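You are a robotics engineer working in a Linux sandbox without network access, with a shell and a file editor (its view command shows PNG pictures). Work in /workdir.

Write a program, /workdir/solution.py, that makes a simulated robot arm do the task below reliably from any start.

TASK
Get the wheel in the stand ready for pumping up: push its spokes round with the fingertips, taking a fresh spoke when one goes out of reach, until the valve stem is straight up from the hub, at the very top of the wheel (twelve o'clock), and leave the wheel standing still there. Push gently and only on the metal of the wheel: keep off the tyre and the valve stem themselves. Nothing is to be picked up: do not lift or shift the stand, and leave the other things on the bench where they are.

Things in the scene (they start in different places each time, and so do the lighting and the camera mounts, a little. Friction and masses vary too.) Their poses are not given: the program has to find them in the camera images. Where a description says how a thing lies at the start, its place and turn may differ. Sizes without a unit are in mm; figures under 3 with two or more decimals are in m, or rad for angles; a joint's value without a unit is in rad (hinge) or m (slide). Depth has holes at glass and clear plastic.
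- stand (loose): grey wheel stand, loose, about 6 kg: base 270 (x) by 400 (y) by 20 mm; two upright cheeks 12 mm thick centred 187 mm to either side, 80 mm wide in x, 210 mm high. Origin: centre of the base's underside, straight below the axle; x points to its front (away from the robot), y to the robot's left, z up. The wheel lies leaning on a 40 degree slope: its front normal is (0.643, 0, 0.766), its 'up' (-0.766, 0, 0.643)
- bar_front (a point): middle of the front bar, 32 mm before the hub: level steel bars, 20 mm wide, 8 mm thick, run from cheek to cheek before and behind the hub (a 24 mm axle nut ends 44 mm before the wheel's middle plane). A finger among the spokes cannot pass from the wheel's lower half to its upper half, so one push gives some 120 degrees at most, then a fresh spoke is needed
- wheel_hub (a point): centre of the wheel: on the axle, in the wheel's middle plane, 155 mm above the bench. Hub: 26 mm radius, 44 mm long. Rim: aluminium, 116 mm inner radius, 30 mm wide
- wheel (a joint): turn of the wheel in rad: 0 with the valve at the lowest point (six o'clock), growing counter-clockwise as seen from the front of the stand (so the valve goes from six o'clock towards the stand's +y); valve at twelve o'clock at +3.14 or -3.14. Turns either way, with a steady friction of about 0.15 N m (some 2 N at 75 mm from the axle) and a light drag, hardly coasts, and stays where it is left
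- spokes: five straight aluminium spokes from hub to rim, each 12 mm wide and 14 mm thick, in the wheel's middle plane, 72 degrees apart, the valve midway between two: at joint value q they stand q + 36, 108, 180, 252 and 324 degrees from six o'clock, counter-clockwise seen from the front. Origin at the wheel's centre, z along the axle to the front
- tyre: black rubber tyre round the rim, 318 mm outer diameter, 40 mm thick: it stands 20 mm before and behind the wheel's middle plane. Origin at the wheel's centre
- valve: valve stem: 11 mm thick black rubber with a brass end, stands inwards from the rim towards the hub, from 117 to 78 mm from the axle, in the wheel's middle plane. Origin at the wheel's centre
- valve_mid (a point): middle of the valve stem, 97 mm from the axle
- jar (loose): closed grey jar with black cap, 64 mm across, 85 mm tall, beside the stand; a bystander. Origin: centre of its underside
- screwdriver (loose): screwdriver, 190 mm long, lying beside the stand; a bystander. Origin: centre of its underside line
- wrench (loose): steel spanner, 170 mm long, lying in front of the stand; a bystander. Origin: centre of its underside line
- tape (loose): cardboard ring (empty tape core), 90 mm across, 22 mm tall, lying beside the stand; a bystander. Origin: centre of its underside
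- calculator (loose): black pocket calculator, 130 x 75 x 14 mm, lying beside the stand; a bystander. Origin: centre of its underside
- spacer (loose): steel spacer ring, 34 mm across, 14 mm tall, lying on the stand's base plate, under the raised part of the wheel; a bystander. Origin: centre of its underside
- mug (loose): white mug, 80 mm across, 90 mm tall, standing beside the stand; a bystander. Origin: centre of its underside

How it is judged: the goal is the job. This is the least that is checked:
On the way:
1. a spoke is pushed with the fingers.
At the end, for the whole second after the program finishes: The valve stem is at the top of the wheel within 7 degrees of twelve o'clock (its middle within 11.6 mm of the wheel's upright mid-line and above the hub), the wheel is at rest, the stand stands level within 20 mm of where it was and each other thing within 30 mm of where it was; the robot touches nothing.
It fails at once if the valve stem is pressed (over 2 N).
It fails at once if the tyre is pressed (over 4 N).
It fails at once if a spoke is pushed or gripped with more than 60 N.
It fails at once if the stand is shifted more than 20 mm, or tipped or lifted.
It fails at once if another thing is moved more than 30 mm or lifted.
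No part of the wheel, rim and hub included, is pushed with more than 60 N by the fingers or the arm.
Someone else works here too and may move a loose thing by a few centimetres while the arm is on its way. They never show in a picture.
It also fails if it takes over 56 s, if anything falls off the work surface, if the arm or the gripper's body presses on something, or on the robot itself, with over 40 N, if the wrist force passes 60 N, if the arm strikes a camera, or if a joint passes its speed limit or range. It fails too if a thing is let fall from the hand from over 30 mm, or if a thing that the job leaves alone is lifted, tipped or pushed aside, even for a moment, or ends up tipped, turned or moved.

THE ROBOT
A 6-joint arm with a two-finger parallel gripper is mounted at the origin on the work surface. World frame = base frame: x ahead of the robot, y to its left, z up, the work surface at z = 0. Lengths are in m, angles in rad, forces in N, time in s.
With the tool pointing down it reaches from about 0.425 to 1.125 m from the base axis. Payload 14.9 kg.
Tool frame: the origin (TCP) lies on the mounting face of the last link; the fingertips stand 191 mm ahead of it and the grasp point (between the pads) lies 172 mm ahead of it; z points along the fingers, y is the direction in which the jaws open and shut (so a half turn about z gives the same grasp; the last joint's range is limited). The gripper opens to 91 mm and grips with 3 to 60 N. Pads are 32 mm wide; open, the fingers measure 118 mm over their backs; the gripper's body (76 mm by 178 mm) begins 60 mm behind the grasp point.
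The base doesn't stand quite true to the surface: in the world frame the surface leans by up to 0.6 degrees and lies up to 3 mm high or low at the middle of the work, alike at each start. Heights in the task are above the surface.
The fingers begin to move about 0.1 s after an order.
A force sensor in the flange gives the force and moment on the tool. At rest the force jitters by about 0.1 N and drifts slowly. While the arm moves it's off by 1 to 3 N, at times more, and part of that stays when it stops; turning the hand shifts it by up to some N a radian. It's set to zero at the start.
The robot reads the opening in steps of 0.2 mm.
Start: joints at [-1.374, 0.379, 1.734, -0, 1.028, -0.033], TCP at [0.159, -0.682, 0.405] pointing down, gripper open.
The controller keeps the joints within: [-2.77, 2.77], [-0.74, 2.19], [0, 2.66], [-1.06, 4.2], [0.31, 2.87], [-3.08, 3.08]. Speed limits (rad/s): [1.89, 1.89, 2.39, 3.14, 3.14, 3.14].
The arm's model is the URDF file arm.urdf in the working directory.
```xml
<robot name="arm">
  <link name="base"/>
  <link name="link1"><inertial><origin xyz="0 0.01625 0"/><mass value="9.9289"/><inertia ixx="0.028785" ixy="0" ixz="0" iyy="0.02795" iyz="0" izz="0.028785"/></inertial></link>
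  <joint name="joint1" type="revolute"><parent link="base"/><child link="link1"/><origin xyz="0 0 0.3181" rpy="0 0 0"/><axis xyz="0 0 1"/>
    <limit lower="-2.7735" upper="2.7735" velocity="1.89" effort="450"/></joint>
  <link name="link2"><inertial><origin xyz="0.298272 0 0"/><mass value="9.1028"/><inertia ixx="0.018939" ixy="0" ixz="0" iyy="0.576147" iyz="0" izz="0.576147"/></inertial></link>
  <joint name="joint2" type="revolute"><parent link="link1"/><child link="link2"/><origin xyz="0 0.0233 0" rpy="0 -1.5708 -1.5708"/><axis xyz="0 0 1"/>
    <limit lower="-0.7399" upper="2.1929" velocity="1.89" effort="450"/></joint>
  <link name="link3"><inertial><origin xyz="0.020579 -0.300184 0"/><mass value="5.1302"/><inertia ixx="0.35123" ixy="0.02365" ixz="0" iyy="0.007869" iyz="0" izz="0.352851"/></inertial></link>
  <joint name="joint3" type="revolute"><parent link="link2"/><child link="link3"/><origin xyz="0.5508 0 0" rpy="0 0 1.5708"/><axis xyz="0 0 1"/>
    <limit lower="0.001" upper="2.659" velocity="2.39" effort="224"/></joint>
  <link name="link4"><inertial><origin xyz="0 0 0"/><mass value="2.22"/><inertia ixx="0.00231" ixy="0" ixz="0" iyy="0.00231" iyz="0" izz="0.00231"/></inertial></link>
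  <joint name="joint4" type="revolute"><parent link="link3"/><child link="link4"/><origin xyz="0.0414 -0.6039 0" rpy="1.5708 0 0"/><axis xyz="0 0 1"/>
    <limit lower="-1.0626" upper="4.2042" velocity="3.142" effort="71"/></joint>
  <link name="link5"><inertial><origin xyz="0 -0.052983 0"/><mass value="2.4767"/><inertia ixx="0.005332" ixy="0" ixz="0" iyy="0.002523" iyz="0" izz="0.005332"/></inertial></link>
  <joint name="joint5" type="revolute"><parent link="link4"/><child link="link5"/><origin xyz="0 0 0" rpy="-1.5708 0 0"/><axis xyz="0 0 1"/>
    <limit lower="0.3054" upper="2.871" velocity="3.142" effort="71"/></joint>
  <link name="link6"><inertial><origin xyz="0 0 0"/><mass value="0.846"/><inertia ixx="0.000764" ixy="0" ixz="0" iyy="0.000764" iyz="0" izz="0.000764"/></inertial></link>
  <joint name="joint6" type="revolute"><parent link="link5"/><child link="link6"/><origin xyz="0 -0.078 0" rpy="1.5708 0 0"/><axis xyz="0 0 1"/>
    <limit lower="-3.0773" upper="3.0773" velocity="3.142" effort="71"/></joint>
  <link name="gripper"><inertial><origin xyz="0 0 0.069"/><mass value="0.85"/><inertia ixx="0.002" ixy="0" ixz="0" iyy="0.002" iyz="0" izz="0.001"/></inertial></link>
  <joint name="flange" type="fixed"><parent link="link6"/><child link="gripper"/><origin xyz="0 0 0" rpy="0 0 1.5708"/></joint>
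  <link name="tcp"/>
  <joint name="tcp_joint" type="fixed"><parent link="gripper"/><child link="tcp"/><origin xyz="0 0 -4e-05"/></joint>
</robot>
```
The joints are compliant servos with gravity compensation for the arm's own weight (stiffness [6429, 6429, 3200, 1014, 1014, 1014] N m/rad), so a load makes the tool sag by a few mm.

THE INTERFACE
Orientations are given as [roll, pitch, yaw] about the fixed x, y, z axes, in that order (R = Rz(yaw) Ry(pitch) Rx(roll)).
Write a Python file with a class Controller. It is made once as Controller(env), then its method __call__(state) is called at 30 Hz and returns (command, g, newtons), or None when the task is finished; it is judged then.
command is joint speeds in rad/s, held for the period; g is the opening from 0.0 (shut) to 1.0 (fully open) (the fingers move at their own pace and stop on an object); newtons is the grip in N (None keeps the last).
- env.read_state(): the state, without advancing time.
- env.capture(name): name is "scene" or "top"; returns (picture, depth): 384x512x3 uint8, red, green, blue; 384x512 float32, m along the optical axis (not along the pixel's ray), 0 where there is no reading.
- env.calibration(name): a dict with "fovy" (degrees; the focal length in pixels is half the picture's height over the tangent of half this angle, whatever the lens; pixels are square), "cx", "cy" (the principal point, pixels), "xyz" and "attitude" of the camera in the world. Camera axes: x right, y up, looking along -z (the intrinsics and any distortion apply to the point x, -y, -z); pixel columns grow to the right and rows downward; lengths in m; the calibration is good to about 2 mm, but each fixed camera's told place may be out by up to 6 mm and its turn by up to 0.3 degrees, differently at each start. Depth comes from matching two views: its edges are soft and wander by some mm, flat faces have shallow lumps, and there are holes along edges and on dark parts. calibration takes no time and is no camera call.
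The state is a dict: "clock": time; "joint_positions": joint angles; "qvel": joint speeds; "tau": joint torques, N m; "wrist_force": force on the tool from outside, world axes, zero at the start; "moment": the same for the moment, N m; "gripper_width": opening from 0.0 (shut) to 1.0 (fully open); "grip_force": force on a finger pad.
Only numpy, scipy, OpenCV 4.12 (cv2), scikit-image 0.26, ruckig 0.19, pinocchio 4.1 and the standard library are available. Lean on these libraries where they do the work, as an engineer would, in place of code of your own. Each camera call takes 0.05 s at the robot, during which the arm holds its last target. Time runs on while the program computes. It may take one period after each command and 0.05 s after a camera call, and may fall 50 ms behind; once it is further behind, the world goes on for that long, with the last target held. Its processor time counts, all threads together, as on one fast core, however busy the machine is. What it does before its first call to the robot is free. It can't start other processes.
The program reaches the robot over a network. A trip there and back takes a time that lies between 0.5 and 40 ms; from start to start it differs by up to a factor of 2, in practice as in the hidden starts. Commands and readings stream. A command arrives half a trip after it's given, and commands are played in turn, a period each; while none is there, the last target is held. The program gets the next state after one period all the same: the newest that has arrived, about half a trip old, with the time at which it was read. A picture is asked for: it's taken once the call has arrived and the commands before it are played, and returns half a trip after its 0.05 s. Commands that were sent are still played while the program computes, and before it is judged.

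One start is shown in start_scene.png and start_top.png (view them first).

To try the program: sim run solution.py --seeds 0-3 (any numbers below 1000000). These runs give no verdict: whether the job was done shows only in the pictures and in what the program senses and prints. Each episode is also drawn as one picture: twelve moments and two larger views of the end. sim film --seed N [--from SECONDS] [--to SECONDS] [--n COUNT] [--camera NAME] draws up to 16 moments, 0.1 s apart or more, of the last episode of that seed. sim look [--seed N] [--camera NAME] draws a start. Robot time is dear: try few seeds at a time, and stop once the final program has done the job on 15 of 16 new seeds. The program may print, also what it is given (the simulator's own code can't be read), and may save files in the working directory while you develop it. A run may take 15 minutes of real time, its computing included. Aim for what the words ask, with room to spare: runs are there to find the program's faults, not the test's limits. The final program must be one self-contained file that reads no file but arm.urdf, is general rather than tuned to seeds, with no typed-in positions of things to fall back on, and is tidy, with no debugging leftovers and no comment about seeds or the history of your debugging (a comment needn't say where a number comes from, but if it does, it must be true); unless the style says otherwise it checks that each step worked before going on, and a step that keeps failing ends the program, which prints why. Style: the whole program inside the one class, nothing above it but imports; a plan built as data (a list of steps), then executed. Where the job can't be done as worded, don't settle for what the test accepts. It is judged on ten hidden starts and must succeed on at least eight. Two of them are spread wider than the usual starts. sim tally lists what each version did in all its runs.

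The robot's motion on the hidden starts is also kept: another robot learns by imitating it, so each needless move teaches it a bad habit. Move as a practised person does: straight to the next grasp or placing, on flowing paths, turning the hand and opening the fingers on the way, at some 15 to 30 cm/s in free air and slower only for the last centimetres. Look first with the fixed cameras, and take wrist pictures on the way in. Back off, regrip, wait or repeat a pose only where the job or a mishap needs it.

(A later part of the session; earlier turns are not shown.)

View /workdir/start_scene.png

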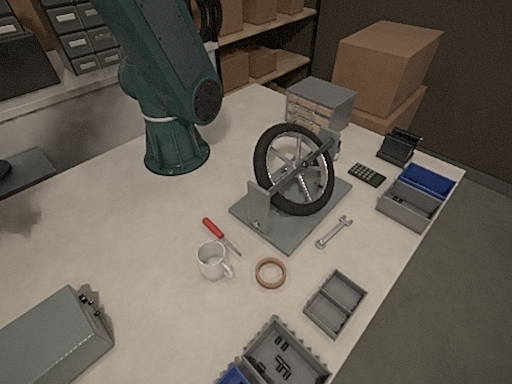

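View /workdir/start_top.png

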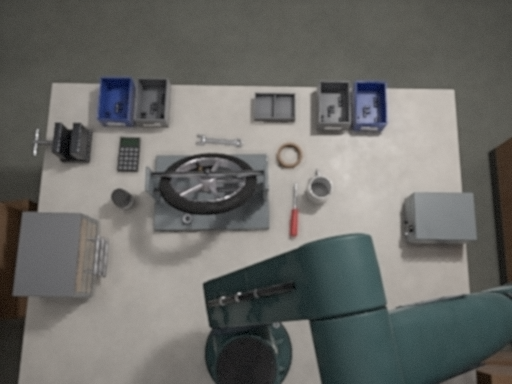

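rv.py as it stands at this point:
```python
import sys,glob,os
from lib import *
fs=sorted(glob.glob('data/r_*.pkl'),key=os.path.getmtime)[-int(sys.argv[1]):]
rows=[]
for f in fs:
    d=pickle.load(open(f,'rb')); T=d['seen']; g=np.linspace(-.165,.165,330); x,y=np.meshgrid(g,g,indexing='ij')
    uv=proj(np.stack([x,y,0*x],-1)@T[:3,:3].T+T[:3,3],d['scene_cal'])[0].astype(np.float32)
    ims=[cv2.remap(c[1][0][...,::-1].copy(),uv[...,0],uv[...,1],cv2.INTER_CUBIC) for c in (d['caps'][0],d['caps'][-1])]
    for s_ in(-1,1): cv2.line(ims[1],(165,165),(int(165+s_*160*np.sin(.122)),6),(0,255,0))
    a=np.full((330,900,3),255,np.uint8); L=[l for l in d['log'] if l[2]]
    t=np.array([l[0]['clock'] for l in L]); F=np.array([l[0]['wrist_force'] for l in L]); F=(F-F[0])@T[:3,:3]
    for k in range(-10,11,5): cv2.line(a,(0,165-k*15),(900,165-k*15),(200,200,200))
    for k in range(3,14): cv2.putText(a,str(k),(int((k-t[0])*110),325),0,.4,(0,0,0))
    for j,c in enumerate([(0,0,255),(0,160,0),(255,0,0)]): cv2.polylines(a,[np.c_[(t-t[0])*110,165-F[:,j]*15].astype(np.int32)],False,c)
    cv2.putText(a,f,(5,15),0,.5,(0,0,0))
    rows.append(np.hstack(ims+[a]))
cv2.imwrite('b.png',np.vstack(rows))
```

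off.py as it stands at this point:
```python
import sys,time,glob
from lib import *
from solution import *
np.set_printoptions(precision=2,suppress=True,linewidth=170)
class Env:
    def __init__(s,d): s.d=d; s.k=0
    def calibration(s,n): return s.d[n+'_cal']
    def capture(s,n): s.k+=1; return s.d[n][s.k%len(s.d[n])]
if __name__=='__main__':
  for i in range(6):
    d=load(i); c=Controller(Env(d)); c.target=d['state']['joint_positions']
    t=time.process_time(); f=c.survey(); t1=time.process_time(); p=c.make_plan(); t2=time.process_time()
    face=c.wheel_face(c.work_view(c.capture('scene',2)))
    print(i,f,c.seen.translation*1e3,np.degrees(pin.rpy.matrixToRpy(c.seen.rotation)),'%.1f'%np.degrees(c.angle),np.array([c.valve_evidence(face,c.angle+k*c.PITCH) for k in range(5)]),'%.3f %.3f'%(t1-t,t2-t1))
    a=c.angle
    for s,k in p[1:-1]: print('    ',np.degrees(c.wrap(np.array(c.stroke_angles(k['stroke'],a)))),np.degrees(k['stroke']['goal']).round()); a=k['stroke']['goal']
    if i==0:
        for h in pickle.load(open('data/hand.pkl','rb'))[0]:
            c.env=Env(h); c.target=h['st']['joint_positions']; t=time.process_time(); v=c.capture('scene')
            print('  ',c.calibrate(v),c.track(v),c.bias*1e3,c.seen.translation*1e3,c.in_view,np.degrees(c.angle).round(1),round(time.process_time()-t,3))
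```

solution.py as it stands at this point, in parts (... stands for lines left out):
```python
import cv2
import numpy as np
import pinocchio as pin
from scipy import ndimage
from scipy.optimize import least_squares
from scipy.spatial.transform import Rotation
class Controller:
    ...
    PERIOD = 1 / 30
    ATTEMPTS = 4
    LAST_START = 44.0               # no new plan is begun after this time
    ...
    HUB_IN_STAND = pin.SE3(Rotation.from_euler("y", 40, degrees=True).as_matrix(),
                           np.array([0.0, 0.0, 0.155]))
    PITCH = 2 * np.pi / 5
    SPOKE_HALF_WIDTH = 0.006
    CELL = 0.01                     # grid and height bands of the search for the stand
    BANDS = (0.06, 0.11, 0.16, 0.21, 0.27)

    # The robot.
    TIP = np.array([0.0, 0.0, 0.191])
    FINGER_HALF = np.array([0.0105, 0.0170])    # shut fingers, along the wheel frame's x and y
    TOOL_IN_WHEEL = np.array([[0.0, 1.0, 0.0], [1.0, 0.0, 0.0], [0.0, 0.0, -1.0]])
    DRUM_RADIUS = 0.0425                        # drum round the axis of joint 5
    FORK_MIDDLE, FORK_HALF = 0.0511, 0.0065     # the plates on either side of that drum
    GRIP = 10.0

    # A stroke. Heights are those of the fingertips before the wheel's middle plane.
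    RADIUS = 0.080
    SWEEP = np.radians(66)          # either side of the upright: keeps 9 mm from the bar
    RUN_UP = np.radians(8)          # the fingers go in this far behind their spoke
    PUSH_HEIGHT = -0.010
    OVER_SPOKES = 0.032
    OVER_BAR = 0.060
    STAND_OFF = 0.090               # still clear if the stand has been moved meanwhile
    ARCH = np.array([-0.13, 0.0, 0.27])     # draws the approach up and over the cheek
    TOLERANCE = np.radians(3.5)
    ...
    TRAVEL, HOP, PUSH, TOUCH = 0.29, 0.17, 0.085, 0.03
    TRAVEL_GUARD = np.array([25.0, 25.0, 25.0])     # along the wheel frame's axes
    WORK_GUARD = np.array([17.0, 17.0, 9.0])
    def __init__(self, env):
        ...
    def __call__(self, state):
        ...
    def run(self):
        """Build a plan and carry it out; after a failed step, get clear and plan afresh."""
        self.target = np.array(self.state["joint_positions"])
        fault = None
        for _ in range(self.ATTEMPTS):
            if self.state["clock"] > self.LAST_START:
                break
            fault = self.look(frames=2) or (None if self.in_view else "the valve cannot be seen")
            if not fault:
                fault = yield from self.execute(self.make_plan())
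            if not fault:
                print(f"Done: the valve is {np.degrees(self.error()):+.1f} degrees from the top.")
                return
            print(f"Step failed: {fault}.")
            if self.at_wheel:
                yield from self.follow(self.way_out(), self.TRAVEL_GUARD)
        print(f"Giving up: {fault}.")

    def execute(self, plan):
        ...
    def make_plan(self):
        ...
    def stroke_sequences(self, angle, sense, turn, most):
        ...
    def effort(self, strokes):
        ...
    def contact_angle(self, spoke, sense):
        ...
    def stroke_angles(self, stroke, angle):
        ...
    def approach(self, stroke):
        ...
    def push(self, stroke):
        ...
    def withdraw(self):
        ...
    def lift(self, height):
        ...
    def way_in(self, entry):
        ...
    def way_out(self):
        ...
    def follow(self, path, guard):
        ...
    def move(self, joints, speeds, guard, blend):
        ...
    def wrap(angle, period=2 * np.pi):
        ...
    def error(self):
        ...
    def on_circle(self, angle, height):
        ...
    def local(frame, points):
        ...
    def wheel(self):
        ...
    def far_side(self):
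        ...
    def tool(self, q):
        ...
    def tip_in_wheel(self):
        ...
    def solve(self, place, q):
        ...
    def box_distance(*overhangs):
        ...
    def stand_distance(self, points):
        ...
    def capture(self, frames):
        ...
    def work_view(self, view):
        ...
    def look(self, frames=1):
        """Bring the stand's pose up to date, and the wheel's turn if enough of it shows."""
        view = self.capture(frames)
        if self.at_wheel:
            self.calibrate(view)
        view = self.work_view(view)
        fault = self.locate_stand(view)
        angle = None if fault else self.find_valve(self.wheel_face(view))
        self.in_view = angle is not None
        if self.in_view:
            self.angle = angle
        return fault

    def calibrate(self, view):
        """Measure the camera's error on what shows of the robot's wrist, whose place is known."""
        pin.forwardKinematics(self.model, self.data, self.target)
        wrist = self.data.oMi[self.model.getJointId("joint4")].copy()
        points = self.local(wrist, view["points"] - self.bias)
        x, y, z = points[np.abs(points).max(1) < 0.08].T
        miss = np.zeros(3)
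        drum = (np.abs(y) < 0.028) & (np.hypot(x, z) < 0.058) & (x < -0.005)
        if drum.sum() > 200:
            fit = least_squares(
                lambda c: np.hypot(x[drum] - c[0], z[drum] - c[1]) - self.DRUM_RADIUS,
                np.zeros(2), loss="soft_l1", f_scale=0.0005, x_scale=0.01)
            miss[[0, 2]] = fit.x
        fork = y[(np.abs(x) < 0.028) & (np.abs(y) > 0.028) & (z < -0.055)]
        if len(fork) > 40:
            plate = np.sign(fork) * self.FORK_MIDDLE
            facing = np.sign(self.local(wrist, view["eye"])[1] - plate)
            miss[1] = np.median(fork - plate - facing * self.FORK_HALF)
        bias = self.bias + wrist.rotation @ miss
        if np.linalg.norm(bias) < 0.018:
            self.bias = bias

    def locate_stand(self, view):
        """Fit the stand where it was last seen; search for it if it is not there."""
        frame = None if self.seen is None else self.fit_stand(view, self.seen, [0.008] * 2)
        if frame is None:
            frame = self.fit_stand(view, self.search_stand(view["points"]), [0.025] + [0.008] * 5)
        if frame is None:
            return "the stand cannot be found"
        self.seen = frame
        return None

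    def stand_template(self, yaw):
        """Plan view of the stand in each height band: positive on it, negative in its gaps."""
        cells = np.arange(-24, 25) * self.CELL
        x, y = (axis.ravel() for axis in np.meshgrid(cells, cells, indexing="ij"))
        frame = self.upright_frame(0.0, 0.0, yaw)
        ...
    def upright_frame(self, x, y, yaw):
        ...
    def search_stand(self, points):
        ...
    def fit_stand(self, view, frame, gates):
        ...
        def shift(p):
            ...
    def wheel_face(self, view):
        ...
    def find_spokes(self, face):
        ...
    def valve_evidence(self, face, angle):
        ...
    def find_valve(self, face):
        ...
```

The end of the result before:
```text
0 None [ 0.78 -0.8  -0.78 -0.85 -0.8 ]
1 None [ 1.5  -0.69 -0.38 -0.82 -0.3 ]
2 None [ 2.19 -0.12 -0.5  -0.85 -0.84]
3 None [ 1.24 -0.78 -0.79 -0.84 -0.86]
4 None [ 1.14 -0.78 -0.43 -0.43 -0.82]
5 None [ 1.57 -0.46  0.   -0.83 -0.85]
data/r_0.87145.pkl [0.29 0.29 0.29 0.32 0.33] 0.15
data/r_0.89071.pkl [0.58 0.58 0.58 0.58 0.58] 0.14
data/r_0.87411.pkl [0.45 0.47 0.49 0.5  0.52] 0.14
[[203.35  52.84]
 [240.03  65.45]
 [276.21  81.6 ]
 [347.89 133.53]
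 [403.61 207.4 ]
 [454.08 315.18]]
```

```bash
cd /workdir; sim run dev.py --seeds 3-8 | grep -v drawn; python3 rv.py 6
```

View /workdir/b.png

```text
seed 3: ran (12.48 s, 0.1 s of it while the program computed)
  peaks (forces smoothed over 0.04 s; joint_speed as a share of its limit): {'wrist_N': 6.38, 'joint_speed': 0.26}
  printed:
     0.00 ['m2019/0.96', 's492', -0.9, 1.2, -0.8, -0.8, -0.8]  [ 532.5 -114.   154.3] yaw 10.1 bias [0. 0. 0.] view True pred 0.0 got -42.0
     3.44 ['m1632/0.96', 's146', -0.2, -0.7, 1.2, 0.0, 0.0]  [ 532.4 -113.8  154.4] yaw 10.2 bias [-1.4  0.9 -1.9] view True pred -42.0 got -42.0
     7.12 ['m1311/0.95', 's279', -0.7, -0.6, 1.2, -0.2, -0.7]  [ 532.6 -114.   154.4] yaw 10.1 bias [-1.1  0.6 -1.5] view True pred -151.0 got -151.2
    10.24 ['m1386/0.96', 's238', 0.0, -0.7, 1.2, -0.8, -0.7]  [ 532.7 -113.9  154.4] yaw 10.1 bias [-1.1  0.5 -1.6] view True pred -180.0 got -179.2
    11.13 ['m1512/0.95', 's274', -0.7, -0.7, 1.0, -0.8, -0.7]  [ 532.4 -113.9  154.3] yaw 10.3 bias [-0.7  1.2 -0.4] view True pred -179.2 got -179.2
    Done: the valve is +0.8 degrees from the top.
    data/r_0.88994.pkl
seed 4: ran (13.46 s, 0.12 s of it while the program computed)
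  peaks (forces smoothed over 0.04 s; joint_speed as a share of its limit): {'wrist_N': 6.34, 'joint_speed': 0.27}
  printed:
     0.00 ['m1974/0.96', 's434', -0.8, 1.1, -0.8, -0.8, -0.8]  [465.   44.2 162.1] yaw 5.3 bias [0. 0. 0.] view True pred 0.0 got -29.2
     4.12 ['m1646/0.94', 's230', -0.3, -0.7, 0.6, -0.6, -0.2]  [465.   44.2 162.3] yaw 5.4 bias [-2.7 -0.9  3.8] view True pred -29.2 got -29.2
     6.88 ['m1594/0.95', 's202', 0.0, -0.7, 0.7, -0.6, -0.6]  [465.2  44.3 162.2] yaw 5.3 bias [-2.7 -1.3  4.5] view True pred -79.2 got -77.6
    11.22 ['m1196/0.93', 's116', 0.0, 0.0, 1.3, -0.7, -0.4]  [465.1  44.5 162. ] yaw 5.1 bias [-2.7 -1.1  4.8] view True pred -180.0 got -179.2
    12.11 ['m1438/0.94', 's158', 0.0, -0.4, 1.4, -0.7, -0.7]  [465.1  44.5 162.3] yaw 5.3 bias [-1.6 -0.7  4.7] view True pred -179.2 got -180.0
    Done: the valve is +0.0 degrees from the top.
    data/r_0.88751.pkl
seed 5: ran (12.87 s, 0.12 s of it while the program computed)
  peaks (forces smoothed over 0.04 s; joint_speed as a share of its limit): {'wrist_N': 6.3, 'joint_speed': 0.26}
  printed:
     0.00 ['m1613/0.95', 's350', -0.8, -0.8, 1.6, -0.5, -0.8]  [440.9 -37.3 156.2] yaw -20.5 bias [0. 0. 0.] view True pred 0.0 got 11.6
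     3.49 ['m789/0.95', 's34']  [440.9 -37.5 156.1] yaw -20.8 bias [-0.2 -1.  -0.9] view False pred 11.6 got 11.6
     7.14 ['m1347/0.94', 's197', -0.7, -0.6, 0.0, 0.0, -0.7]  [440.9 -37.7 156. ] yaw -20.7 bias [-0.1 -0.6 -0.6] view True pred 115.6 got 116.0
    10.62 ['m1368/0.94', 's187', -0.6, 0.0, 1.1, -0.8, -0.7]  [441.1 -37.5 156.1] yaw -20.8 bias [-0.  -0.5 -0.8] view True pred 180.0 got 180.4
    11.52 ['m1428/0.95', 's218', -0.7, -0.5, 0.7, -0.8, -0.7]  [441.  -37.5 156.1] yaw -20.7 bias [ 0.1 -0.7  0.2] view True pred 180.4 got 180.4
    Done: the valve is +0.4 degrees from the top.
    data/r_0.87774.pkl
seed 6: ran (12.82 s, 0.11 s of it while the program computed)
  peaks (forces smoothed over 0.04 s; joint_speed as a share of its limit): {'wrist_N': 6.24, 'joint_speed': 0.25}
  printed:
     0.00 ['m2000/0.96', 's422', -0.3, -0.8, 1.2, -0.8, -0.8]  [478.6  29.  158. ] yaw -0.3 bias [0. 0. 0.] view True pred 0.0 got 50.0
     4.12 ['m1708/0.95', 's203', -0.1, -0.7, 0.9, -0.3, -0.6]  [478.4  29.2 158.2] yaw -0.4 bias [0.3 1.2 1.4] view True pred 50.0 got 50.0
     7.10 ['m1582/0.95', 's205', -0.7, -0.6, 1.0, -0.4, -0.7]  [478.9  29.2 158. ] yaw -0.6 bias [0.8 1.5 1.9] view True pred 115.0 got 115.6
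    10.58 ['m1600/0.95', 's215', -0.6, -0.3, 1.0, -0.7, -0.7]  [478.6  29.2 158.2] yaw -0.4 bias [0.6 1.4 2. ] view True pred 180.0 got 180.0
    11.47 ['m1803/0.95', 's227', -0.6, -0.6, 0.8, -0.7, -0.7]  [478.8  29.  158.1] yaw -0.5 bias [0.8 1.  2.8] view True pred 180.0 got 180.0
    Done: the valve is +0.0 degrees from the top.
    data/r_0.87309.pkl
seed 7: ran (12.98 s, 0.1 s of it while the program computed)
  peaks (forces smoothed over 0.04 s; joint_speed as a share of its limit): {'wrist_N': 6.24, 'joint_speed': 0.25}
  printed:
     0.00 ['m1911/0.96', 's486', -0.8, 1.1, -0.8, -0.7, -0.8]  [550.3 -10.7 157. ] yaw 8.0 bias [0. 0. 0.] view True pred 0.0 got -36.0
     3.81 ['m1643/0.96', 's214', -0.6, -0.7, 0.9, -0.4, -0.5]  [550.3 -10.6 157.1] yaw 7.9 bias [-0.9  0.3 -0.2] view True pred -36.0 got -35.6
     7.62 ['m1298/0.95', 's250', -0.6, -0.3, 1.3, -0.1, -0.7]  [550.5 -10.8 157. ] yaw 7.9 bias [-0.4  0.8  0.6] view True pred -151.0 got -150.0
    10.74 ['m1376/0.95', 's211', -0.3, -0.6, 1.3, -0.7, -0.7]  [550.2 -10.5 156.9] yaw 8.0 bias [-0.7  0.8  0.4] view True pred -180.0 got -179.2
    11.63 ['m1508/0.96', 's237', -0.7, -0.6, 1.2, -0.7, -0.7]  [550.3 -10.7 156.9] yaw 7.9 bias [0.1 0.2 1.1] view True pred -179.2 got -179.2
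    Done: the valve is +0.8 degrees from the top.
    data/r_0.86557.pkl
seed 8: ran (16.47 s, 0.1 s of it while the program computed)
  peaks (forces smoothed over 0.04 s; joint_speed as a share of its limit): {'wrist_N': 5.43, 'joint_speed': 0.25}
  printed:
     0.00 ['m1777/0.96', 's334', -0.7, -0.8, 0.8, -0.5, -0.8]  [493.7 105.  150.9] yaw 19.4 bias [0. 0. 0.] view True pred 0.0 got 38.4
     4.51 ['m1718/0.94', 's163', -0.4, -0.6, 0.5, -0.4, 0.0]  [493.8 104.9 150.9] yaw 19.4 bias [ 0.1 -0.5  0. ] view True pred 38.4 got 38.4
     7.62 ['m1552/0.96', 's164', -0.6, -0.6, 1.3, 0.0, -0.6]  [494.  105.  150.8] yaw 19.5 bias [ 0.3 -1.   0. ] view True pred 115.4 got 110.4
    11.22 ['m1589/0.95', 's143', -0.5, -0.1, 1.2, -0.6, -0.6]  [493.8 104.9 150.8] yaw 19.5 bias [ 0.3 -1.1  0.1] view True pred 180.0 got 175.6
    12.10 ['m1745/0.95', 's158', -0.6, -0.4, 1.2, -0.6, -0.6]  [493.9 105.1 150.8] yaw 19.4 bias [ 0.3 -0.9  0. ] view True pred 175.6 got 175.2
    Step failed: withdraw: the valve is off the top.
    12.52 ['m1767/0.96', 's309', -0.7, -0.3, 1.6, -0.7, -0.8]  [493.8 105.1 150.8] yaw 19.3 bias [ 5.4  0.7 -4.9] view True pred 175.2 got 176.0
    14.22 ['m1569/0.95', 's157', -0.5, -0.4, 0.9, -0.6, -0.6]  [494.  105.  150.9] yaw 19.5 bias [ 5.5  0.5 -4.9] view True pred 180.0 got 179.6
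    15.11 ['m1764/0.96', 's164', -0.6, -0.3, 0.9, -0.6, -0.6]  [493.8 104.9 150.9] yaw 19.4 bias [ 5.4  0.7 -4.9] view True pred 179.6 got 179.6
    Done: the valve is -0.4 degrees from the top.
    data/r_0.90462.pkl
6 run
```

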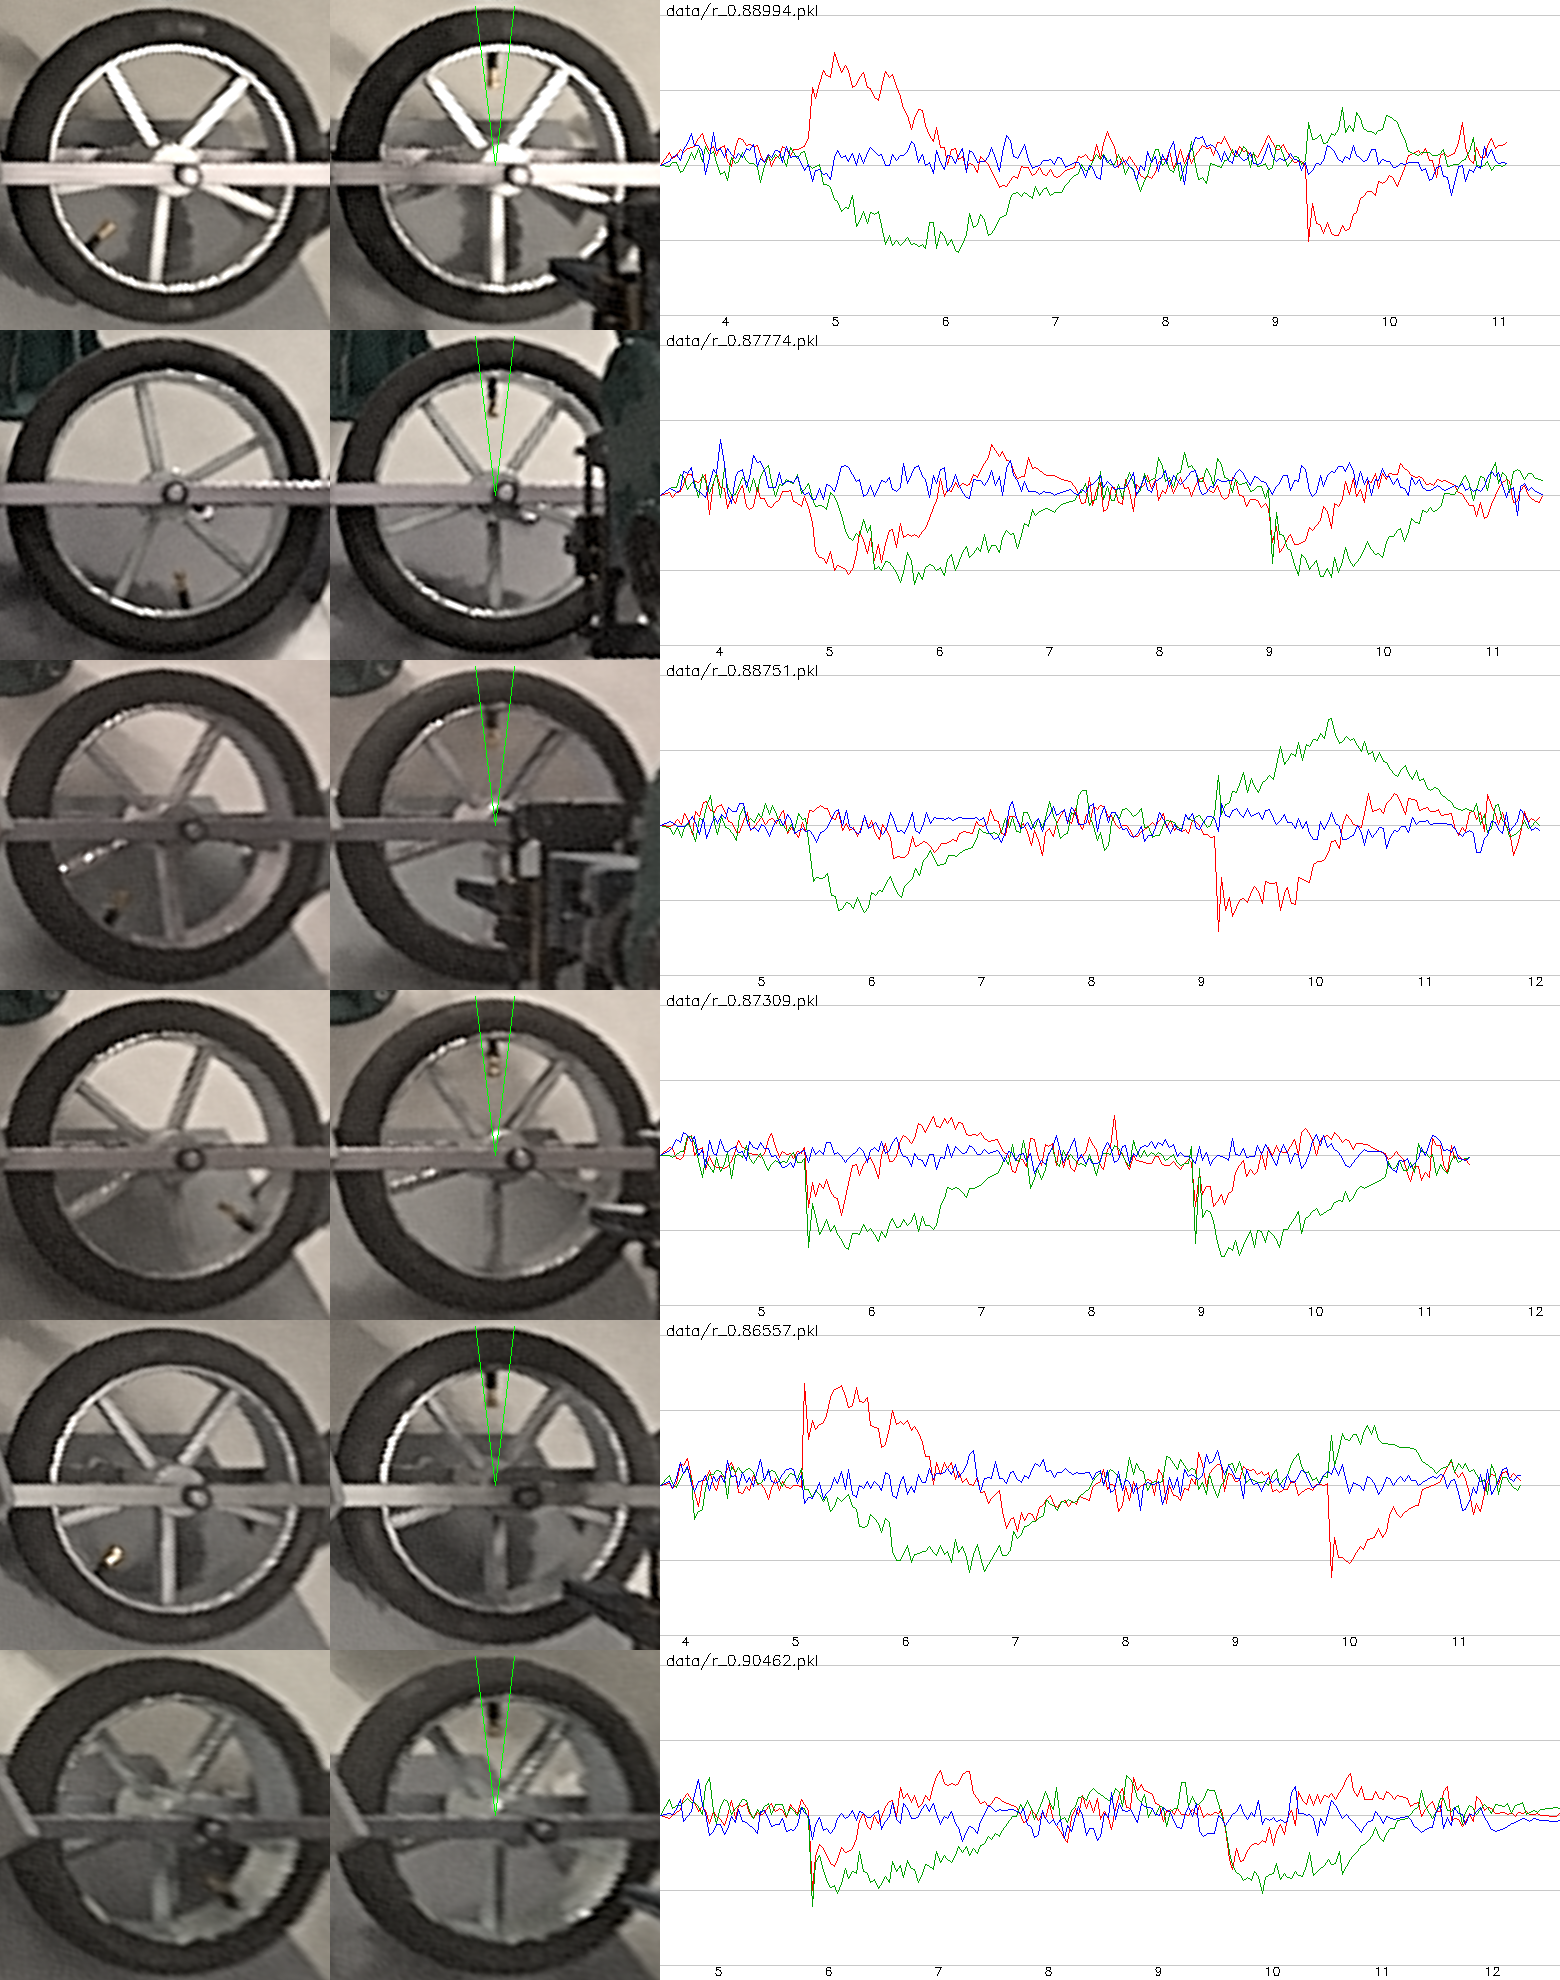

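```bash
cd /workdir; cat > v7.py <<'E'
from off import *
import os
c=Controller(None); a=np.zeros((1000,1500,3),np.uint8)
for f in sorted(glob.glob('data/r_*.pkl'),key=os.path.getmtime):
    d=pickle.load(open(f,'rb')); o=[]
    for cap in d['caps'][2:6]:
        c.env=Env(dict(scene=[cap[1]],scene_cal=d['scene_cal'])); v=c.capture(1); c.tool(cap[2]); w=c.data.oMi[4].copy()
        p=c.local(w,v['points']-d['bias']); x,y,z=p[abs(p).max(1)<.08].T; e=c.local(w,v['eye'])
        drum=(np.abs(y)<.028)&(np.hypot(x,z)<.058)&(x<-.005)
        fit=least_squares(lambda c:np.hypot(x[drum]-c[0],z[drum]-c[1])-.0425,[0,0],loss='soft_l1',f_scale=.0005,x_scale=.01)
        o.append('%d %s'%(drum.sum(),fit.x*1e3))
        r=500*('0.90462' in f)
        for X,Y,Z in zip(x*3000,y*3000,z*3000):
            for u in((250+X,250+Z),(750+Y,250+Z))+(((1050+np.hypot(X,Z)*2,250+Y),) if Z>-30 and np.hypot(X,Z)<200 else ()): a[int(u[1])+r,int(u[0])]=255
    print(f,'%.0f deg off axis'%np.degrees(np.arccos(-e[1]/np.linalg.norm(e))),o)
cv2.imwrite('b.png',a)
E
python3 v7.py
```

View /workdir/b.png

```text
data/r_0.87145.pkl 44 deg off axis ['1071 [0.01 0.02]', '612 [-1.71 -1.19]', '609 [-1.77 -1.08]', '734 [-2.89 -0.15]']
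data/r_0.89071.pkl 50 deg off axis ['1374 [-0.01 -0.01]', '724 [-1.59 -1.62]', '747 [-1.54 -1.18]', '932 [-2.69 -0.91]']
data/r_0.87411.pkl 32 deg off axis ['483 [-0.01  0.02]', '343 [-0.79 -0.85]', '512 [-0.84 -0.48]', '506 [-2.07 -0.8 ]']
data/r_0.88994.pkl 38 deg off axis ['1122 [1.71 0.25]', '570 [1.16 0.5 ]', '576 [1.21 0.58]', '638 [ 0.01 -0.  ]']
data/r_0.87774.pkl 60 deg off axis ['1414 [0.99 0.56]', '770 [0.76 0.41]', '755 [0.81 0.63]', '989 [-0.  0.]']
data/r_0.88751.pkl 41 deg off axis ['625 [ 1.39 -0.46]', '426 [ 0.97 -0.73]', '585 [ 0.8  -0.84]', '661 [ 0.01 -0.01]']
data/r_0.87309.pkl 40 deg off axis ['679 [1.41 0.41]', '456 [0.7  0.69]', '452 [0.77 0.49]', '523 [ 0.   -0.02]']
data/r_0.86557.pkl 33 deg off axis ['783 [ 1.58 -0.26]', '428 [ 0.61 -0.05]', '449 [ 1.06 -0.2 ]', '477 [0.   0.01]']
data/r_0.90462.pkl 25 deg off axis ['191 [ 0.66 -0.64]', '156 [ 0.13 -0.67]', '149 [ 0.07 -0.76]', '160 [-1.15  0.04]']
```

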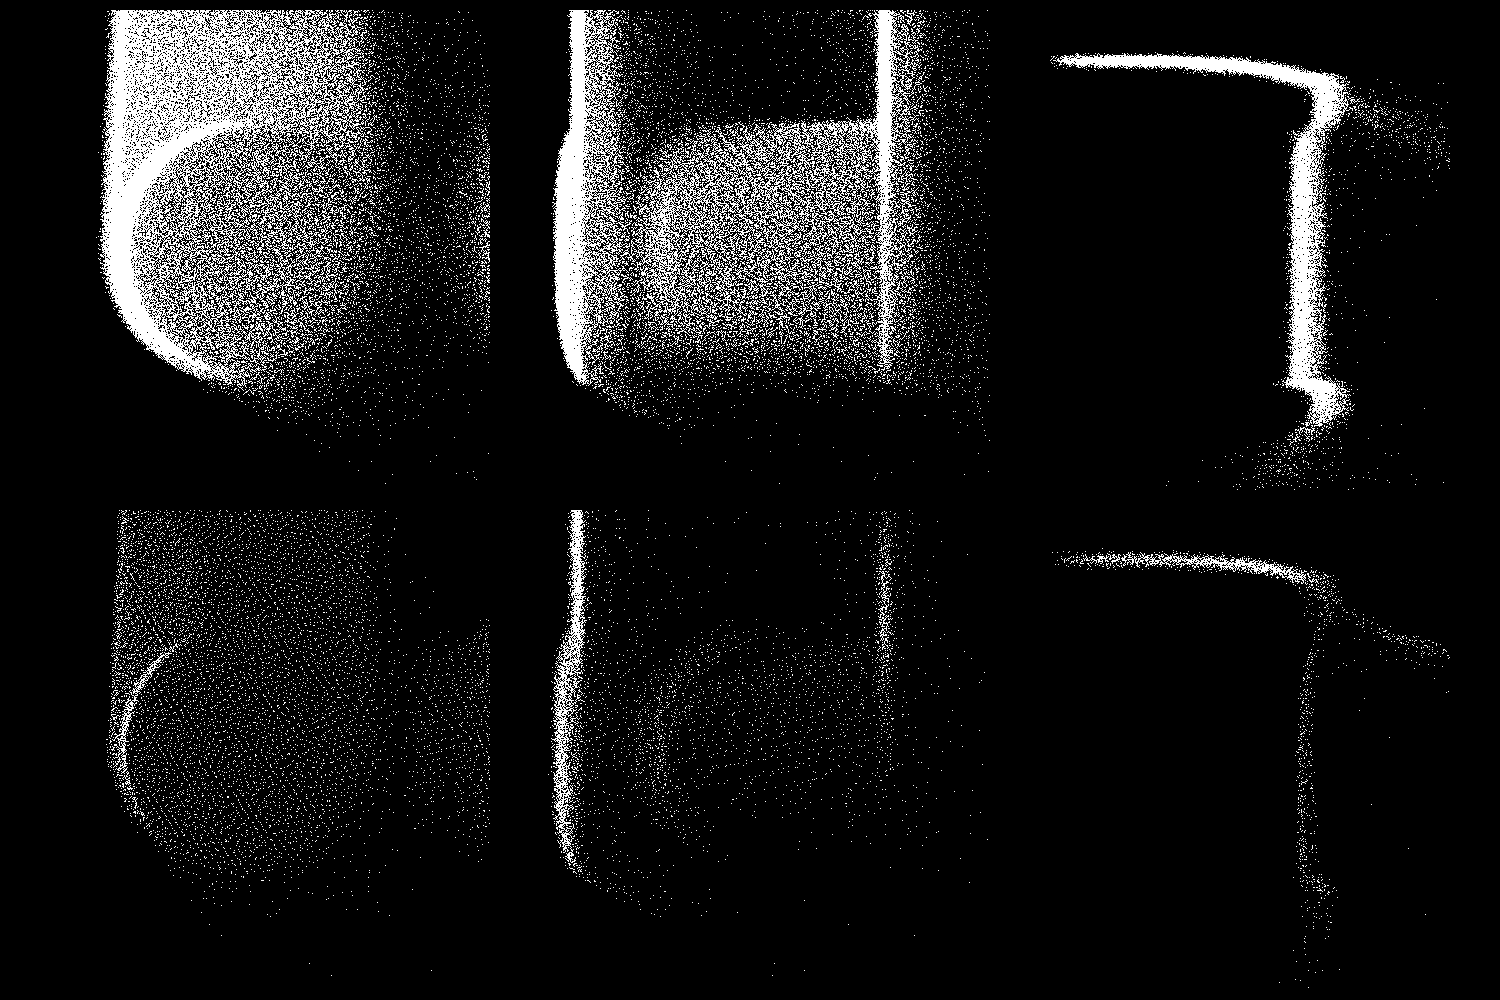

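```bash
cd /workdir; cat > v8.py <<'E'
from off import *
import os
c=Controller(None); P=[]
for f in sorted(glob.glob('data/r_*.pkl'),key=os.path.getmtime):
    d=pickle.load(open(f,'rb'))
    for cap in d['caps'][2:5]:
        c.env=Env(dict(scene=[cap[1]],scene_cal=d['scene_cal'])); v=c.capture(2); c.target=cap[2]; c.bias=d['bias']; c.calibrate(v); w=c.data.oMi[4].copy()
        p=c.local(w,v['points']-c.bias); P.append(p[(abs(p[:,1]+.06)<.015)&(np.hypot(p[:,0],p[:,2])<.041)])
A=np.vstack(P); m=lambda k,p:-p[:,1]-k[0]+k[1]*(np.hypot(p[:,0],p[:,2])/.0425)**k[2]
k=least_squares(m,[.063,.005,3],args=(A,),loss='soft_l1',f_scale=.0005).x; print(k*[1e3,1e3,1])
print(np.array([least_squares(lambda o:m(k,p-o),np.zeros(3),loss='soft_l1',f_scale=.0005,x_scale=.01).x*1e3 for p in P]).T)
E
python3 v8.py
```

```text
[63.01  6.05  4.75]
[[-0.58 -0.58 -0.89 -0.5  -1.98 -2.3  -0.92  0.36 -0.81 -0.46 -0.92  1.35 -0.41 -0.57 -1.79 -0.82 -1.54 -1.4  -0.71 -0.01  0.06 -0.86 -1.37 -0.17 -0.7  -0.18  0.04]
 [ 0.09 -0.03  0.45 -0.04  0.33  0.52  0.45 -0.46  0.21  0.06  0.01 -0.06 -0.13 -0.13  0.35 -0.09  0.15  0.61  0.37 -0.25  0.01 -0.18 -0.36 -0.51 -0.23 -0.17 -0.2 ]
 [-0.49 -0.43 -1.6  -0.51 -1.42  0.25 -0.36  1.3   0.19  0.3  -0.33 -0.51 -0.54  1.87  0.52  0.45  0.16  0.05  0.18 -1.04 -1.02 -0.13 -0.36 -0.48  0.61 -0.02  0.31]]
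```

```bash
cd /workdir; python3 - <<'E'
s=open('solution.py').read()
def rep(a,b):
    global s
    assert s.count(a)==1,a
    s=s.replace(a,b)
i=s.index("    def calibrate"); j=s.index("    def locate_stand")
s=s[:i]+'''    def calibrate(self, view):
        """Measure the camera's error on the robot's own wrist, whose place is known."""
        pin.forwardKinematics(self.model, self.data, self.target)
        wrist = self.data.oMi[self.model.getJointId("joint4")].copy()
        points, eye = self.local(wrist, view["points"]), self.local(wrist, view["eye"])
        points = points[np.abs(points).max(1) < 0.08]

        def misfit(offset, drum, cap, fork):
            x, y, z = (points - offset).T
            r = np.hypot(x, z)
            plate = np.sign(y[fork]) * self.FORK_MIDDLE
            return np.r_[r[drum] - self.DRUM_RADIUS,
                         y[cap] + self.CAP_TOP - self.CAP_DOME * (r[cap] / self.DRUM_RADIUS) ** 5,
                         y[fork] - plate - np.sign(eye[1] - plate) * self.FORK_HALF]

        offset = self.bias @ wrist.rotation
        for _ in range(2):
            x, y, z = (points - offset).T
            parts = ((np.abs(y) < 0.028) & (np.hypot(x, z) < 0.058) & (x < -0.005),
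                     (y < -0.045) & (np.hypot(x, z) < 0.040),
                     (np.abs(x) < 0.028) & (np.abs(y) > 0.028) & (z < -0.055))
            if np.sum(parts[:2]) < 150:
                return "the wrist cannot be seen"
            fit = least_squares(misfit, offset, args=parts, loss="soft_l1", f_scale=0.0005,
                                x_scale=0.01, ftol=1e-4)
            offset = fit.x
        if np.linalg.norm(offset) > 0.018 or np.median(np.abs(fit.fun)) > 0.002:
            return "the wrist is not seen where it should be"
        self.bias = wrist.rotation @ offset
        return None

'''+s[j:]
rep('''        if self.at_wheel:
            self.calibrate(view)
''','''        doubt = self.calibrate(view) if self.at_wheel else None
        if doubt:
            print(f"Keeping the camera's last calibration: {doubt}.")
''')
rep('''    GRIP = 10.0''','''    CAP_TOP, CAP_DOME = 0.063, 0.006            # the domed cap on the end of that axis
    GRIP = 10.0''')
open('solution.py','w').write(s)
E
cat > v9.py <<'E'
from off import *
import os
c=Controller(None); rng=np.random.default_rng(1)
for f in sorted(glob.glob('data/r_*.pkl'),key=os.path.getmtime):
    d=pickle.load(open(f,'rb')); o=[]; worst=0; tm=0
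    for cap in d['caps'][2:5]:
        c.env=Env(dict(scene=[cap[1]],scene_cal=d['scene_cal'])); v=c.capture(1); c.target=cap[2]; c.bias=np.zeros(3); assert not c.calibrate(v); b=c.bias; o.append(b*1e3)
        for k in range(10):
            e=rng.uniform(-.009,.009,3); c.bias=np.zeros(3); t=time.process_time(); r=c.calibrate(dict(v,points=v['points']-b+e)); tm=max(tm,time.process_time()-t); worst=max(worst,np.linalg.norm(c.bias-e))
    print(f,*o,'worst %.2f t %.3f'%(worst*1e3,tm))
E
OPENBLAS_NUM_THREADS=1 python3 v9.py; sed -n 1,275p solution.py
```

```text
data/r_0.87145.pkl [-1.69 -3.33  4.15] [-1.3  -2.97  6.22] [-1.29 -2.98  6.27] worst 0.03 t 0.023
data/r_0.89071.pkl [-2.04  1.02 -2.48] [-2.13  1.   -0.16] [-1.66  1.31 -0.58] worst 0.03 t 0.021
data/r_0.87411.pkl [ 0.75 -1.9  -2.09] [ 0.78 -1.5  -1.2 ] [ 1.   -1.61 -1.25] worst 0.07 t 0.022
data/r_0.88994.pkl [-1.36  0.92 -1.94] [-1.06  0.64 -1.48] [-1.21  0.5  -1.57] worst 0.03 t 0.023
data/r_0.87774.pkl [-0.19 -1.06 -0.93] [-0.05 -0.6  -0.69] [ 0.08 -0.38 -0.83] worst 0.06 t 0.020
data/r_0.88751.pkl [-2.63 -0.96  3.83] [-2.63 -1.15  4.55] [-2.7  -0.66  4.8 ] worst 0.09 t 0.020
data/r_0.87309.pkl [0.36 1.54 1.46] [0.66 1.38 1.95] [0.43 1.44 2.05] worst 0.04 t 0.021
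data/r_0.86557.pkl [-0.89  0.24 -0.09] [-0.32  0.57  0.73] [-0.8   0.4   0.46] worst 0.04 t 0.024
data/r_0.90462.pkl [ 4.88  0.1  -5.11] [ 4.84  0.36 -4.46] [ 5.    0.37 -4.51] worst 0.15 t 0.019
import cv2
import numpy as np
import pinocchio as pin
from scipy import ndimage
from scipy.optimize import least_squares
from scipy.spatial.transform import Rotation


class Controller:
    """Turns the wheel by its spokes, with shut fingers, until the valve is at the top.

    The wheel frame is fixed to the stand: origin at the hub, x towards six o'clock, y along
    the bars, z along the axle to the front. Angles in it are counted as the wheel's joint is.
    """

    PERIOD = 1 / 30
    ATTEMPTS = 4
    LAST_START = 44.0               # no new plan is begun after this time

    # The wheel and its stand.
    HUB_IN_STAND = pin.SE3(Rotation.from_euler("y", 40, degrees=True).as_matrix(),
                           np.array([0.0, 0.0, 0.155]))
    PITCH = 2 * np.pi / 5
    SPOKE_HALF_WIDTH = 0.006
    CELL = 0.01                     # grid and height bands of the search for the stand
    BANDS = (0.06, 0.11, 0.16, 0.21, 0.27)

    # The robot.
    TIP = np.array([0.0, 0.0, 0.191])
    FINGER_HALF = np.array([0.0105, 0.0170])    # shut fingers, along the wheel frame's x and y
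    TOOL_IN_WHEEL = np.array([[0.0, 1.0, 0.0], [1.0, 0.0, 0.0], [0.0, 0.0, -1.0]])
    DRUM_RADIUS = 0.0425                        # drum round the axis of joint 5
    FORK_MIDDLE, FORK_HALF = 0.0511, 0.0065     # the plates on either side of that drum
    CAP_TOP, CAP_DOME = 0.063, 0.006            # the domed cap on the end of that axis
    GRIP = 10.0

    # A stroke. Heights are those of the fingertips before the wheel's middle plane.
    RADIUS = 0.080
    SWEEP = np.radians(66)          # either side of the upright: keeps 9 mm from the bar
    RUN_UP = np.radians(8)          # the fingers go in this far behind their spoke
    PUSH_HEIGHT = -0.010
    OVER_SPOKES = 0.032
    OVER_BAR = 0.060
    STAND_OFF = 0.090               # still clear if the stand has been moved meanwhile
    ARCH = np.array([-0.13, 0.0, 0.27])     # draws the approach up and over the cheek
    TOLERANCE = np.radians(3.5)

    # Fingertip speeds, and the changes of wrist force that stop a move.
    TRAVEL, HOP, PUSH, TOUCH = 0.29, 0.17, 0.085, 0.03
    TRAVEL_GUARD = np.array([25.0, 25.0, 25.0])     # along the wheel frame's axes
    WORK_GUARD = np.array([17.0, 17.0, 9.0])

    def __init__(self, env):
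        cv2.setNumThreads(1)
        self.env = env
        self.model = pin.buildModelFromUrdf("arm.urdf")
        self.data = self.model.createData()
        self.tcp = self.model.getFrameId("tcp")
        self.templates = [(yaw, self.stand_template(yaw))
                          for yaw in np.radians(np.arange(-60, 61, 7.5))]
        self.state = None
        self.target = None          # commanded joint angles
        self.progress = 0           # waypoints of the last move that were passed
        self.seen = None            # wheel frame, where the scene camera places it
        self.bias = np.zeros(3)     # by how much that camera misplaces things
        self.angle = None           # turn of the wheel
        self.in_view = False        # whether the last look showed that turn
        self.at_wheel = False
        self.commands = self.run()

    def __call__(self, state):
        self.state = state
        return next(self.commands, None)

    # ------------------------------------------------------------------ plan

    def run(self):
        """Build a plan and carry it out; after a failed step, get clear and plan afresh."""
        self.target = np.array(self.state["joint_positions"])
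        fault = None
        for _ in range(self.ATTEMPTS):
            if self.state["clock"] > self.LAST_START:
                break
            fault = self.look(frames=2) or (None if self.in_view else "the valve cannot be seen")
            if not fault:
                fault = yield from self.execute(self.make_plan())
            if not fault:
                print(f"Done: the valve is {np.degrees(self.error()):+.1f} degrees from the top.")
                return
            print(f"Step failed: {fault}.")
            if self.at_wheel:
                yield from self.follow(self.way_out(), self.TRAVEL_GUARD)
        print(f"Giving up: {fault}.")

    def execute(self, plan):
        """Run the steps in turn. Each returns None, or what went wrong."""
        for step, arguments in plan:
            fault = yield from step(**arguments)
            if fault:
                return f"{step.__name__}: {fault}"
        return None

    def make_plan(self):
        """The list of (step, arguments) that brings the valve to the top."""
        if abs(self.error()) <= self.TOLERANCE:
            return []
        options = [strokes for sense in (1, -1) for strokes in self.stroke_sequences(
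            self.angle, sense, (-sense * self.error()) % (2 * np.pi), 3)]
        strokes = min(options, key=self.effort)
        plan = [] if self.at_wheel else [(self.approach, {"stroke": strokes[0]})]
        plan += [(self.push, {"stroke": stroke}) for stroke in strokes]
        return plan + [(self.withdraw, {})]

    def stroke_sequences(self, angle, sense, turn, most):
        """Every way to make a turn in `most` strokes or fewer, each as long as the bar allows."""
        if turn < 1e-6:
            yield []
            return
        if most == 0:
            return
        for gap in range(1, 5):     # gap 0 holds the valve and is never entered
            spoke = sense * (gap + 0.5) * self.PITCH
            entry = self.contact_angle(angle + spoke, sense) - sense * self.RUN_UP
            along = self.wrap(sense * entry, np.pi)
            if abs(along) > self.SWEEP:
                continue
            turns = np.linspace(0, min(turn, 2 * self.SWEEP), 133)[1:]
            swept = sense * (self.contact_angle(angle + spoke + sense * turns, sense) - entry)
            turns = turns[along + swept <= self.SWEEP]
            if len(turns):
                goal = angle + sense * turns[-1]
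                for rest in self.stroke_sequences(goal, sense, turn - turns[-1], most - 1):
                    yield [{"spoke": spoke, "sense": sense, "goal": goal}] + rest

    def effort(self, strokes):
        """Rough duration, with a surcharge for stopping where the arm hides the wheel."""
        total, angle = 0.0, self.angle
        place = self.tip_in_wheel() if self.at_wheel else None
        for stroke in strokes:
            entry, _, end = self.stroke_angles(stroke, angle)
            if place is not None:
                total += np.linalg.norm((self.on_circle(entry, 0) - place)[:2]) / self.HOP
            place, angle = self.on_circle(end, 0), stroke["goal"]
            total += 1.5 + abs(end - entry) * self.RADIUS / self.PUSH
            if place[1] * self.far_side() < 0:
                total += 0.3 if stroke is strokes[-1] else 1.0
        return total

    def contact_angle(self, spoke, sense):
        """Angle of the fingers on their circle when they touch a spoke from behind."""
        reach = self.FINGER_HALF @ np.abs([np.sin(spoke), np.cos(spoke)])
        return spoke - sense * np.arcsin((reach + self.SPOKE_HALF_WIDTH) / self.RADIUS)

    def stroke_angles(self, stroke, angle):
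        """Where the fingers go in, meet the spoke and stop, if the wheel stands at `angle`."""
        touch = self.contact_angle(angle + stroke["spoke"], stroke["sense"])
        end = self.contact_angle(stroke["goal"] + stroke["spoke"], stroke["sense"])
        return touch - stroke["sense"] * self.RUN_UP, touch, end

    # ----------------------------------------------------------------- steps

    def approach(self, stroke):
        """Swing to the front of the first gap, shutting the fingers, and look again there."""
        place = self.on_circle(self.stroke_angles(stroke, self.angle)[0], self.STAND_OFF)
        via = self.solve(self.ARCH + [0.0, place[1], 0.0], self.target)
        end = self.solve(place, self.target)
        if via is None or end is None:
            return "the wheel is out of reach"
        u = np.linspace(0, 1, 40)[1:, None]
        curve = (1 - u) ** 2 * self.target + 2 * u * (1 - u) * via + u ** 2 * end
        fault = yield from self.move(curve, self.TRAVEL, self.TRAVEL_GUARD, blend=0.6)
        if fault:
            return fault
        self.at_wheel = True
        return self.look()

    def push(self, stroke):
        """Dip in behind a spoke, push it round, and check that the wheel has followed."""
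        entry, touch, end = self.stroke_angles(stroke, self.angle)
        dip, arc = self.way_in(entry), []
        for angle in np.linspace(entry, end, 80)[1:]:
            gently = min(abs(angle - touch), abs(angle - end)) < 0.07
            arc.append((self.on_circle(angle, self.PUSH_HEIGHT),
                        self.TOUCH if gently else self.PUSH))
        fault = yield from self.follow(dip + arc, self.WORK_GUARD)
        if fault:
            tip = self.tip_in_wheel()
            pushed = self.wrap(np.arctan2(tip[1], tip[0]) - touch)
            if self.progress > len(dip) and stroke["sense"] * pushed > 0:
                self.angle += pushed
            return fault
        self.angle = stroke["goal"]
        fault = self.look()
        if not fault and abs(self.angle - stroke["goal"]) > 1.5 * self.TOLERANCE:
            return "the wheel did not follow the fingers"
        return fault

    def withdraw(self):
        """Take the fingers out of the wheel and check where the valve has ended up."""
        for _ in range(2):
            fault = yield from self.follow(self.way_out(), self.WORK_GUARD)
            fault = fault or self.look()
            if fault:
                return fault
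            if self.in_view:
                return "the valve is off the top" if abs(self.error()) > self.TOLERANCE else None
        return "the valve cannot be seen"

    # ----------------------------------------------------------------- paths

    def lift(self, height):
        """Waypoints (place, speed) that ease off the spoke and rise along the axle."""
        tip = self.tip_in_wheel()
        if tip[2] > 0:
            return [(np.r_[tip[:2], max(height, tip[2])], self.HOP)]
        angle = np.arctan2(tip[1], tip[0])
        angle -= 0.5 * self.RUN_UP * np.sign(self.wrap(angle - self.angle, self.PITCH))
        return [(self.on_circle(angle, tip[2] + 0.004), self.PUSH),
                (self.on_circle(angle, height), self.HOP)]

    def way_in(self, entry):
        """Waypoints over the spokes, and over the bar if need be, and down into a gap."""
        tip = self.tip_in_wheel()
        low_hop = tip[2] < 0 < tip[0] * np.cos(entry)
        height = self.OVER_SPOKES if low_hop else self.OVER_BAR
        return self.lift(height) + [(self.on_circle(entry, height), self.HOP),
                                    (self.on_circle(entry, 0.02), self.HOP),
                                    (self.on_circle(entry, self.PUSH_HEIGHT), 0.7 * self.PUSH)]

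    def way_out(self):
        """Waypoints out of the wheel, and to one side if the arm is hiding it."""
        path = self.lift(self.OVER_BAR)
        if not self.in_view:
            aside = [path[-1][0][0], self.far_side() * self.RADIUS, self.STAND_OFF]
            path.append((np.array(aside), self.HOP))
        return path

    def follow(self, path, guard):
        """Take the fingertips through waypoints given in the wheel frame."""
        joints = [self.target]
        for place, _ in path:
            joints.append(self.solve(place, joints[-1]))
            if joints[-1] is None:
                return "the path is out of reach"
        speeds = np.array([speed for _, speed in path])
        return (yield from self.move(joints[1:], speeds, guard, blend=0.33))

    def move(self, joints, speeds, guard, blend):
        """Stream a joint path, its corners and ends rounded over `blend` seconds."""
        joints = np.vstack([self.target, joints])
        tips = [self.tool(q).act(self.TIP) for q in joints]
        spans = np.maximum(np.linalg.norm(np.diff(tips, axis=0), axis=1) / speeds,
                           2 * np.abs(np.diff(joints, axis=0) / self.model.velocityLimit).max(1))
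        times = np.r_[0, np.cumsum(spans + 1e-9)]
        half = round(blend / self.PERIOD / 2)
        ticks = np.arange(1 - half, np.ceil(times[-1] / self.PERIOD) + half + 1) * self.PERIOD
        track = np.column_stack([np.interp(ticks, times, column) for column in joints.T])
        window = np.hanning(2 * half + 3)
        track = ndimage.convolve1d(track, window / window.sum(), axis=0, mode="nearest")
        rest, load = np.array(self.state["wrist_force"]), np.zeros(3)
        for q, tick in zip(track, ticks):
            self.progress = np.searchsorted(times[1:], tick)
            load += 0.5 * (self.state["wrist_force"] - rest - load)
            if np.linalg.norm(load @ self.seen.rotation / guard) > 1:
                return "the hand met an obstacle"
            speed, self.target = (q - self.target) / self.PERIOD, q
            yield speed, 0.0, self.GRIP
        if np.abs(self.state["joint_positions"] - self.target).max() > 0.02:
            return "the arm did not arrive"
        return "the fingers are not shut" if self.state["gripper_width"] > 0.03 else None

    # -------------------------------------------------------------- geometry

    @staticmethod
    def wrap(angle, period=2 * np.pi):
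```

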